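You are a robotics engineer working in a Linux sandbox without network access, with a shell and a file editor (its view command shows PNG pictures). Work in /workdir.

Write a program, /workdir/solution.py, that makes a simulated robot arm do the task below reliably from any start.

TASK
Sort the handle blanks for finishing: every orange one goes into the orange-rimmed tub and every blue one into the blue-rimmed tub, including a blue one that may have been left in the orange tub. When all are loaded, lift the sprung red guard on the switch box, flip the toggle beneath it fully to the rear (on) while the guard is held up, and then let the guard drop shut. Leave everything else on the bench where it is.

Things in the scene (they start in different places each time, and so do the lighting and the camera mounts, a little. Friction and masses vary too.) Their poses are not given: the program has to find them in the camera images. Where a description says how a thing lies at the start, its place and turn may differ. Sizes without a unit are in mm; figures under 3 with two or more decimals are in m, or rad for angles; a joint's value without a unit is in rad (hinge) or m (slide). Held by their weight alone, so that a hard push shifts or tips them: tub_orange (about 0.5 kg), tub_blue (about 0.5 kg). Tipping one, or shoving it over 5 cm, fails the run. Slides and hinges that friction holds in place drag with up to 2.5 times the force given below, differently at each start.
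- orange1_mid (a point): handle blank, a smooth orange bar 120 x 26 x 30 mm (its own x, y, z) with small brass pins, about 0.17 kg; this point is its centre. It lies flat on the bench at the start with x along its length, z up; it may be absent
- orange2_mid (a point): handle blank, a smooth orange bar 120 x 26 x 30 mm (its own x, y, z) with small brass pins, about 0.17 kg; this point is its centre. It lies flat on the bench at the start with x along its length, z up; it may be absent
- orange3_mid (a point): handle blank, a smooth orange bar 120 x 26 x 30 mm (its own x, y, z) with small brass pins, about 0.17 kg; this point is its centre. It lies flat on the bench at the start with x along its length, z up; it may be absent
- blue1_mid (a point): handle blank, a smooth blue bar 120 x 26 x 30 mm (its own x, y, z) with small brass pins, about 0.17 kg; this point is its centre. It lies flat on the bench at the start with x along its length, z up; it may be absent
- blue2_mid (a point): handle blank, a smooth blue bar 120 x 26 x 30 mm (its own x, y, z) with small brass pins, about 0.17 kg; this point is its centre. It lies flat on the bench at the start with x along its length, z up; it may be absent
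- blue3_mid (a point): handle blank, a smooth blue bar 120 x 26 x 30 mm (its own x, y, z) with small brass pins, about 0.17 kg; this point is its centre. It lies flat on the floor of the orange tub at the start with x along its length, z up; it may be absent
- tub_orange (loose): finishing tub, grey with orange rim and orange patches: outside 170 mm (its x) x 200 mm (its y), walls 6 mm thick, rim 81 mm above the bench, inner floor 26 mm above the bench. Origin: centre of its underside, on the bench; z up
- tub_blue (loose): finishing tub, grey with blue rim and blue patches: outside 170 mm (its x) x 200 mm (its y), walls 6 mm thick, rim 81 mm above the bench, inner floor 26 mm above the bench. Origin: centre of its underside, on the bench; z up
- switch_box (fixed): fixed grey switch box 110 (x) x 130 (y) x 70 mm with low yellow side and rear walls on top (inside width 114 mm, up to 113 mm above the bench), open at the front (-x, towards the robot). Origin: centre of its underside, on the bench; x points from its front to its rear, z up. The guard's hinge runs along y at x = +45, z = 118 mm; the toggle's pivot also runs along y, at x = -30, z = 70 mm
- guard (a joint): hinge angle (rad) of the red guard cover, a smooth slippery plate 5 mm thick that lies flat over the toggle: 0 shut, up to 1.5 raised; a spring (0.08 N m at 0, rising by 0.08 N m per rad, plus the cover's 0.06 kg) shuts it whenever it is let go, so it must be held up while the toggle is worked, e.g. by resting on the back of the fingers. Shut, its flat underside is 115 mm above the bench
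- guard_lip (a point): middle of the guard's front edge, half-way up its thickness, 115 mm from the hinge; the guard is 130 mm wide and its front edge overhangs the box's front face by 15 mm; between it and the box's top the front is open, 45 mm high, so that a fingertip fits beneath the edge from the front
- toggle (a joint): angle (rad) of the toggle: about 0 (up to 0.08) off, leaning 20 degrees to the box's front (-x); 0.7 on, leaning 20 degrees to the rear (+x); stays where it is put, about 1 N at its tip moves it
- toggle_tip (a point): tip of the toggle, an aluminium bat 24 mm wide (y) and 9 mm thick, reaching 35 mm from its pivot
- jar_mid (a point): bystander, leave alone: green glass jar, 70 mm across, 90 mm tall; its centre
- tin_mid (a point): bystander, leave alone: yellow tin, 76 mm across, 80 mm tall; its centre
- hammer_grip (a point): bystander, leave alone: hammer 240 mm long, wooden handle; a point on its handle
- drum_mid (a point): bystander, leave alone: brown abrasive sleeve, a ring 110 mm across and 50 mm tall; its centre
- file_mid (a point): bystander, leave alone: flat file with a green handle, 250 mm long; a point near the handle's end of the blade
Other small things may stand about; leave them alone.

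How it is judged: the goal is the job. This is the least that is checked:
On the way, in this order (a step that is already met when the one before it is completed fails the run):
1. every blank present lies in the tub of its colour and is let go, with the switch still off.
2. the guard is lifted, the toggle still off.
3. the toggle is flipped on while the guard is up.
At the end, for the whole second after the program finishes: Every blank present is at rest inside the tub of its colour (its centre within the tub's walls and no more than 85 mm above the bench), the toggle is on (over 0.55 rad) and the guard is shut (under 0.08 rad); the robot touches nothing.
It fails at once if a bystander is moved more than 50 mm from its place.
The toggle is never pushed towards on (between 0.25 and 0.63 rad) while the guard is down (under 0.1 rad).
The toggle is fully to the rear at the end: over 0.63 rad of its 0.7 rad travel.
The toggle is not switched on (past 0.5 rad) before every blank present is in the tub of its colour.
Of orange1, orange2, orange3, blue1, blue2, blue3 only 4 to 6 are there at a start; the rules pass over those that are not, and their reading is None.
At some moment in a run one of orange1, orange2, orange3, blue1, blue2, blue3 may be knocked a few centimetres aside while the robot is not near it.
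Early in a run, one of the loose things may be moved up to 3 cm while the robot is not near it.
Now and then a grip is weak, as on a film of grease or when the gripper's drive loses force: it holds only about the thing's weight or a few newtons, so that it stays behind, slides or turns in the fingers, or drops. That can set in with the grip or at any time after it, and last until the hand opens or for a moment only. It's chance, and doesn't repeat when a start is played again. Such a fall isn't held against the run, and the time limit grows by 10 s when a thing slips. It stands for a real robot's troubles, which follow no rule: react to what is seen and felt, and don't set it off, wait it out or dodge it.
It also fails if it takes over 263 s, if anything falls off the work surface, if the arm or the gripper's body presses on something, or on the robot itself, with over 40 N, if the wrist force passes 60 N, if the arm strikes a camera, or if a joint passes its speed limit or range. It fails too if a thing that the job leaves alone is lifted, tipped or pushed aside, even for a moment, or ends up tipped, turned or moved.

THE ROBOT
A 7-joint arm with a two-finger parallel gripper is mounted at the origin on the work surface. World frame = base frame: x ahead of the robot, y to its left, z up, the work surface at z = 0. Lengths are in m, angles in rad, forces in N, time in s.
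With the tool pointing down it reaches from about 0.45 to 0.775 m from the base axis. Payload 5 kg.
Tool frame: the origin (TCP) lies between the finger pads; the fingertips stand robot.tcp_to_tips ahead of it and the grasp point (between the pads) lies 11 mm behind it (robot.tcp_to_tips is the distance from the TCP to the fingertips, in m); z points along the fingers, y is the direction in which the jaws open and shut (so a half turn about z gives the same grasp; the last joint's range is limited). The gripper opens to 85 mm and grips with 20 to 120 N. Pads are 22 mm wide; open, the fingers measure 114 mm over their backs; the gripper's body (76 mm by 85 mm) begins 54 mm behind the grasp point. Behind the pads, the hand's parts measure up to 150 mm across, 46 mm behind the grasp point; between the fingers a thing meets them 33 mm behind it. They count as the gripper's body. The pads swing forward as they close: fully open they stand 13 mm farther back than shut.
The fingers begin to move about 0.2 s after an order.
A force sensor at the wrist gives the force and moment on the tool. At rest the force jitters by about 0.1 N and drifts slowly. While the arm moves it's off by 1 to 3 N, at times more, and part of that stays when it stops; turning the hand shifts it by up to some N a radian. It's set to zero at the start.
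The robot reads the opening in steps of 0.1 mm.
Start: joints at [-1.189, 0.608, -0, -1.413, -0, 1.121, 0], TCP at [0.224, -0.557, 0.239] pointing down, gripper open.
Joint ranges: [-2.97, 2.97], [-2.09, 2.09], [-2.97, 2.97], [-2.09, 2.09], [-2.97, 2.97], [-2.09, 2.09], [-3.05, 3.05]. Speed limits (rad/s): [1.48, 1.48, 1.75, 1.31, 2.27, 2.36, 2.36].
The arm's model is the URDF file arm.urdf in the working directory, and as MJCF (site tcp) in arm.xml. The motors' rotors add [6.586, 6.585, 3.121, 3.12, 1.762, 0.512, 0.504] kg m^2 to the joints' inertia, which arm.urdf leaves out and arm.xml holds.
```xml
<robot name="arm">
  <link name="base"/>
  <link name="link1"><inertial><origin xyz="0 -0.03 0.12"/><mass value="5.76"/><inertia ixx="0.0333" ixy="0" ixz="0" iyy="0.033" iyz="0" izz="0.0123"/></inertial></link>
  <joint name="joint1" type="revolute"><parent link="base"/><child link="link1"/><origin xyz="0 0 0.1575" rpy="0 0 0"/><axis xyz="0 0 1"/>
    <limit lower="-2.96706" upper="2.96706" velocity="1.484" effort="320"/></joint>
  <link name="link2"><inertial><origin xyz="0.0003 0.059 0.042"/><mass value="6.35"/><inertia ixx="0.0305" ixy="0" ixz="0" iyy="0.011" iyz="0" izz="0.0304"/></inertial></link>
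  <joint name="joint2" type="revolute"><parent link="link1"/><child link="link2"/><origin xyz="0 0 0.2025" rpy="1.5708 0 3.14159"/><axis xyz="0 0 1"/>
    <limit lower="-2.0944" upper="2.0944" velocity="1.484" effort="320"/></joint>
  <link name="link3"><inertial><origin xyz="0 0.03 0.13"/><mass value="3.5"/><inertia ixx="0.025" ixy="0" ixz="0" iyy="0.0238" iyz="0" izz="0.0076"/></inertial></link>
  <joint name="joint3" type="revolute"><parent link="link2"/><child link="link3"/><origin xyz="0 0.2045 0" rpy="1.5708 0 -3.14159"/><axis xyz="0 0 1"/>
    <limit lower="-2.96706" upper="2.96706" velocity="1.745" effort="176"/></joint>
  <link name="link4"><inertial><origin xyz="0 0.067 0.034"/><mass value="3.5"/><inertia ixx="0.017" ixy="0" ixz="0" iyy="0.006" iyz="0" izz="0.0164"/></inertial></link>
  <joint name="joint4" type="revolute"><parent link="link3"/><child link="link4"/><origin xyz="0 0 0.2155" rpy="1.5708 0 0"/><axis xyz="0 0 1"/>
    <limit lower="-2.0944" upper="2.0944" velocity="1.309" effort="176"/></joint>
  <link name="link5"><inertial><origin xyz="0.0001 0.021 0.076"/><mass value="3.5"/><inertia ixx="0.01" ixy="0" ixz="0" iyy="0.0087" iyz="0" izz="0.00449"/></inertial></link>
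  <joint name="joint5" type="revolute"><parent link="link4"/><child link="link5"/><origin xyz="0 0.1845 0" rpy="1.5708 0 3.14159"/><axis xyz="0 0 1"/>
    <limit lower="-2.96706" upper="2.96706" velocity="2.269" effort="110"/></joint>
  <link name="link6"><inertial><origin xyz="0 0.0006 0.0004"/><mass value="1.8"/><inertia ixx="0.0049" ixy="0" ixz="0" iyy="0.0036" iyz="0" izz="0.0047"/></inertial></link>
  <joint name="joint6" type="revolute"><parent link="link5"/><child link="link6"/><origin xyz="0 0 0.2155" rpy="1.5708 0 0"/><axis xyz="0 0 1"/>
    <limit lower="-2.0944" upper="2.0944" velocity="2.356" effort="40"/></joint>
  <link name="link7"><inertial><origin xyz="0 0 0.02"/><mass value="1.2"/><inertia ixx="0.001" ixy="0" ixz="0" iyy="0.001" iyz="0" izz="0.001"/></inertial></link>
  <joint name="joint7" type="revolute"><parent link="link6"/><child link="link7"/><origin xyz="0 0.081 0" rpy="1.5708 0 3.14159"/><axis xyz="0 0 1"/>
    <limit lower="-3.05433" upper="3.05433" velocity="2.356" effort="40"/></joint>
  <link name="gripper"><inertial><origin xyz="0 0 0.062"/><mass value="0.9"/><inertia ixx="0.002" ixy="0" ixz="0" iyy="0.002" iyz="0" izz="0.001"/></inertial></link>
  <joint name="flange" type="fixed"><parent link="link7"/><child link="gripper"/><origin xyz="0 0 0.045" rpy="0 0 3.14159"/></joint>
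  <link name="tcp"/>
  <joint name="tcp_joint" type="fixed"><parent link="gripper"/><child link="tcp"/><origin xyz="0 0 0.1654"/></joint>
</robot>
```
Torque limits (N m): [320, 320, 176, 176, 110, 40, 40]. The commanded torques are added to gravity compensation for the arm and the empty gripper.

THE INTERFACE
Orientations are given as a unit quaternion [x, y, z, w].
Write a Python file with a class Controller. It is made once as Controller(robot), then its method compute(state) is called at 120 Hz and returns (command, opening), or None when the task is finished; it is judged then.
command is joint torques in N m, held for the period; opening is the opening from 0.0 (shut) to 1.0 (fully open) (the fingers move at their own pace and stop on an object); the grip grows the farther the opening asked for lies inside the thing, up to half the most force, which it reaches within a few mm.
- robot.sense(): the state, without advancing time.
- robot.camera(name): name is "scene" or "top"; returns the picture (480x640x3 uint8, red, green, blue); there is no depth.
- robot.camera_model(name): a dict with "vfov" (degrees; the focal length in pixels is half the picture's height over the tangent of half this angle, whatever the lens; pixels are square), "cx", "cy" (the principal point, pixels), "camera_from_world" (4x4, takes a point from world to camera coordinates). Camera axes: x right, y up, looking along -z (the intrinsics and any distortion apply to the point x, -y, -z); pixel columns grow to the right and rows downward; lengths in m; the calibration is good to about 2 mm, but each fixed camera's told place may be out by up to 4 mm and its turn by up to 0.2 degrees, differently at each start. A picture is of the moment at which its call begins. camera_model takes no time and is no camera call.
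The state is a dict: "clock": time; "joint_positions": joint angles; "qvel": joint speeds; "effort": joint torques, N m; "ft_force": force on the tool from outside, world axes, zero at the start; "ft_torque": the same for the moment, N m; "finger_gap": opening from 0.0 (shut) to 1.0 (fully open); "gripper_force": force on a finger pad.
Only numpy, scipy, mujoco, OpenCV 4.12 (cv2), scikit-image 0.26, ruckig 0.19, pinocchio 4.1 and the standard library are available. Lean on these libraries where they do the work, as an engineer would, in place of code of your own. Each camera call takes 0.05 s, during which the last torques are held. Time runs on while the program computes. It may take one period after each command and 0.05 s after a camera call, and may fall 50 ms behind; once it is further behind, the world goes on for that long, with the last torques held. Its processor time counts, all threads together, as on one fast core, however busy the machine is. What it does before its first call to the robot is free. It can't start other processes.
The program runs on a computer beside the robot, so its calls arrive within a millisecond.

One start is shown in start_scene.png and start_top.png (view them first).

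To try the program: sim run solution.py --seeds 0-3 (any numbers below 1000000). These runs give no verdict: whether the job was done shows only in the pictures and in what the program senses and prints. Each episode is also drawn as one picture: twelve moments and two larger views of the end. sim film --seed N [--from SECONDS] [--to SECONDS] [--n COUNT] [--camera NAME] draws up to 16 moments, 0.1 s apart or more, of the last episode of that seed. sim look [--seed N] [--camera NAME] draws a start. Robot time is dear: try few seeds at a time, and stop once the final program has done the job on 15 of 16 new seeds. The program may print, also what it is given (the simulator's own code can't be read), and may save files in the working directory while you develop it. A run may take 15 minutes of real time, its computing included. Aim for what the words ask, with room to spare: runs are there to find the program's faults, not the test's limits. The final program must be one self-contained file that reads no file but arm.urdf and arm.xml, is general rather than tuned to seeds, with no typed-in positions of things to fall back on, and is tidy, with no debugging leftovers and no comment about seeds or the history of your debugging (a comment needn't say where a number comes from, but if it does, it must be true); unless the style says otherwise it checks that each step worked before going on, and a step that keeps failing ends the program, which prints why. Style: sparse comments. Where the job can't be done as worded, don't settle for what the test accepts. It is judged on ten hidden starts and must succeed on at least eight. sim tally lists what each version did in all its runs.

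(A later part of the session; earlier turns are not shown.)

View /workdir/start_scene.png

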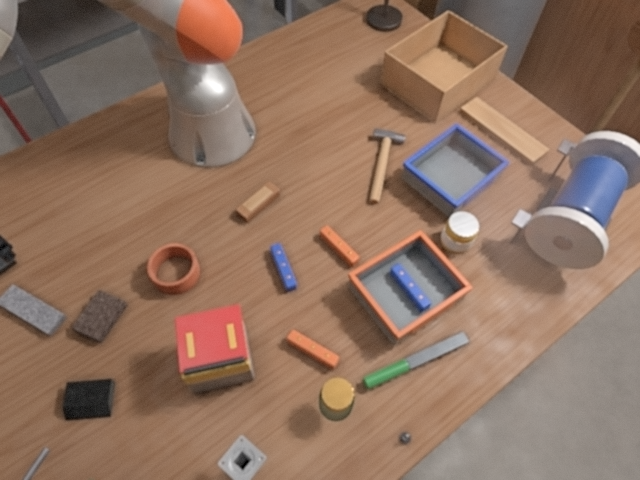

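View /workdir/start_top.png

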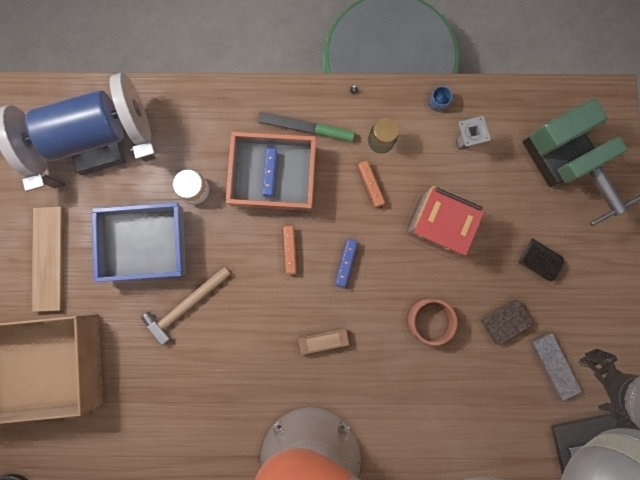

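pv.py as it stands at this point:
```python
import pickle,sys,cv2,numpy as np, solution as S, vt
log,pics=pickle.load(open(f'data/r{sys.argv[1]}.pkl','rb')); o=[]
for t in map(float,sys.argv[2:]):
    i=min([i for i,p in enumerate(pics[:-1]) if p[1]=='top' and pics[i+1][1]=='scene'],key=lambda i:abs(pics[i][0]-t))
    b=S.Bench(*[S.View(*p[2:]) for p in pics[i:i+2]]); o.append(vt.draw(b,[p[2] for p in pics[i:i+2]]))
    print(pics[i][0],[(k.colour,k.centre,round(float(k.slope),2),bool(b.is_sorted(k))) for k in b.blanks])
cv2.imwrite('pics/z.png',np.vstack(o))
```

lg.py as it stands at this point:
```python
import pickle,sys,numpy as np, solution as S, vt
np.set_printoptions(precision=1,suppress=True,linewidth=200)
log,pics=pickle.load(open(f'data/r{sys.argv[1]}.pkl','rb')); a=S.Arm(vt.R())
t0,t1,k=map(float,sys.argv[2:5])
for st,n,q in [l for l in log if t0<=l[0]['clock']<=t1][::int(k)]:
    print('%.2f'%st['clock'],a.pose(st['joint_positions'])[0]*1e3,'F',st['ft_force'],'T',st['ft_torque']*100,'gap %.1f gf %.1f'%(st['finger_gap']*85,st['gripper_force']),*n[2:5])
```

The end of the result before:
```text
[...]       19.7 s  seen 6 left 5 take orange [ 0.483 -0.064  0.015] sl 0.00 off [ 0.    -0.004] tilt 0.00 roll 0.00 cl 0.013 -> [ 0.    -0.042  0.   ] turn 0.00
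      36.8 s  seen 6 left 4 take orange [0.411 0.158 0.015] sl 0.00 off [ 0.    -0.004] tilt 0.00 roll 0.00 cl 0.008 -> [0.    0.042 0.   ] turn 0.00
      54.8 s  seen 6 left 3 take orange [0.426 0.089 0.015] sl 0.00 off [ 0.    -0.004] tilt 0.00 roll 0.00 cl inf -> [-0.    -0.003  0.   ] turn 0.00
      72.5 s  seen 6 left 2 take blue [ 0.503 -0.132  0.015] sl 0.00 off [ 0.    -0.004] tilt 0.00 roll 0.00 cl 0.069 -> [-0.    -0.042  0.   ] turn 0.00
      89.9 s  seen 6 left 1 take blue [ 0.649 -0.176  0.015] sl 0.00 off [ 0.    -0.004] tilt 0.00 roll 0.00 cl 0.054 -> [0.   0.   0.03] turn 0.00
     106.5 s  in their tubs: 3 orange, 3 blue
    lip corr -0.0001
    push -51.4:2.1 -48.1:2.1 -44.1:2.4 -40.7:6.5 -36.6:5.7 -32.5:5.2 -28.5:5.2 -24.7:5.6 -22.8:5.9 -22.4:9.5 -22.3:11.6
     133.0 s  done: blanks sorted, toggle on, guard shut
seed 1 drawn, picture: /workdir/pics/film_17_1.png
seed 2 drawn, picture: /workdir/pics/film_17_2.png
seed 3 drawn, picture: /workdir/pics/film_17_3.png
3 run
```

```bash
cd /workdir; python pv.py 186166152 36 46 91 128; python lg.py 186166152 42.2 42.5 3 | cut -c1-120; cp pics/z.png pics/h.png; python pv.py 184477956 15 59 110
```

View /workdir/pics/h.png

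View /workdir/pics/z.png

```text
35.9417 [('orange', array([ 0.675, -0.041,  0.041]), 0.0, True), ('orange', array([ 0.603, -0.181,  0.015]), 0.0, False), ('orange', array([0.473, 0.209, 0.015]), 0.0, False), ('blue', array([0.444, 0.015, 0.015]), 0.0, False), ('blue', array([ 0.459, -0.073,  0.015]), 0.0, False), ('blue', array([0.518, 0.329, 0.041]), 0.0, True)]
45.5833 [('orange', array([ 0.675, -0.041,  0.041]), 0.0, True), ('orange', array([0.473, 0.209, 0.015]), 0.0, False), ('orange', array([ 0.603, -0.181,  0.015]), 0.0, False), ('blue', array([ 0.426, -0.018,  0.015]), 0.0, False), ('blue', array([0.444, 0.016, 0.015]), 0.0, False), ('blue', array([0.518, 0.329, 0.041]), 0.0, True)]
90.4417 [('orange', array([0.677, 0.004, 0.041]), 0.0, True), ('orange', array([ 0.676, -0.041,  0.041]), 0.0, True), ('orange', array([0.674, 0.044, 0.041]), 0.0, True), ('blue', array([ 0.398, -0.019,  0.015]), 0.0, False), ('blue', array([0.444, 0.016, 0.015]), 0.0, False), ('blue', array([0.518, 0.329, 0.041]), 0.0, True)]
128.0917 [('orange', array([0.677, 0.004, 0.041]), 0.0, True), ('orange', array([ 0.676, -0.041,  0.041]), 0.0, True), ('orange', array([0.674, 0.044, 0.041]), 0.0, True), ('blue', array([0.507, 0.314, 0.098]), 0.09, False), ('blue', array([0.521, 0.414, 0.041]), 0.0, True), ('blue', array([0.55 , 0.373, 0.041]), 0.0, True), ('blue', array([0.48 , 0.375, 0.041]), 0.0, False)]
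42.20 [444.4  15.1  37. ] F [0.  0.3 0.8] T [ 1.  -1.8  2.6] gap 46.0 gf 0.0 transfer:749 pick:758 line:626
42.23 [444.4  15.1  35.8] F [-0.   0.4  0.9] T [2.  0.6 1.8] gap 46.0 gf 0.0 transfer:749 pick:758 line:626
42.25 [444.4  15.1  34.5] F [0.4 0.7 0.8] T [ 1.3 -1.1  0.1] gap 46.0 gf 0.0 transfer:749 pick:758 line:626
42.27 [444.4  15.1  33.3] F [0.8 0.4 0.8] T [-0.5 -0.1  1. ] gap 46.0 gf 0.0 transfer:749 pick:758 line:626
42.30 [444.4  15.   32. ] F [ 0.9 -0.   0.9] T [-2.7 -2.3  2.7] gap 46.0 gf 0.0 transfer:749 pick:758 line:626
42.33 [444.4  15.1  30.8] F [0.9 0.7 0.9] T [ 1.2 -2.3  1. ] gap 46.0 gf 0.0 transfer:749 pick:758 line:626
42.35 [444.4  15.1  29.5] F [0.4 0.5 0.8] T [ 1.2 -1.6  0.2] gap 46.0 gf 0.0 transfer:749 pick:758 line:626
42.38 [444.4  15.1  28.2] F [0.1 0.4 0.5] T [-3.1 -0.8  0.7] gap 46.0 gf 0.0 transfer:749 pick:758 line:626
42.40 [444.4  15.   27.2] F [-2.2  0.7 40. ] T [-116.8   41.6   -8.4] gap 46.0 gf 24.1 rise:629 line:626 follow:620
42.42 [444.4  15.1  27.5] F [-3.7  1.4 14.8] T [-26.2  95.5 -12.4] gap 46.0 gf 7.4 rise:629 line:626 follow:620
42.45 [444.3  15.1  27.9] F [0.6 0.9 0.4] T [ 2.7 -2.3  1.2] gap 46.0 gf 0.0 rise:629 line:626 follow:620
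42.48 [444.3  15.   28.4] F [ 0.3  0.2 -0.5] T [2.  0.6 2.8] gap 46.0 gf 0.0 rise:629 line:626 follow:620
42.50 [444.3  15.1  29.1] F [ 0.2  0.1 -0.7] T [1.1 0.4 0.1] gap 46.0 gf 0.0 rise:629 line:626 follow:620
14.5 [('orange', array([ 0.453, -0.006,  0.015]), 0.0, False), ('blue', array([ 0.657, -0.198,  0.015]), 0.0, False), ('blue', array([0.417, 0.162, 0.015]), 0.0, False), ('blue', array([0.469, 0.38 , 0.07 ]), -0.45, True)]
58.675 [('orange', array([0.702, 0.007, 0.041]), 0.0, True), ('blue', array([0.417, 0.162, 0.015]), 0.0, False), ('blue', array([0.416, 0.419, 0.015]), 0.0, False), ('blue', array([0.458, 0.368, 0.041]), 0.0, False)]
109.5833 [('orange', array([0.702, 0.007, 0.041]), 0.0, True), ('blue', array([0.457, 0.368, 0.071]), -0.53, True), ('blue', array([0.521, 0.472, 0.041]), 0.0, True), ('blue', array([0.545, 0.402, 0.041]), 0.0, True)]
```

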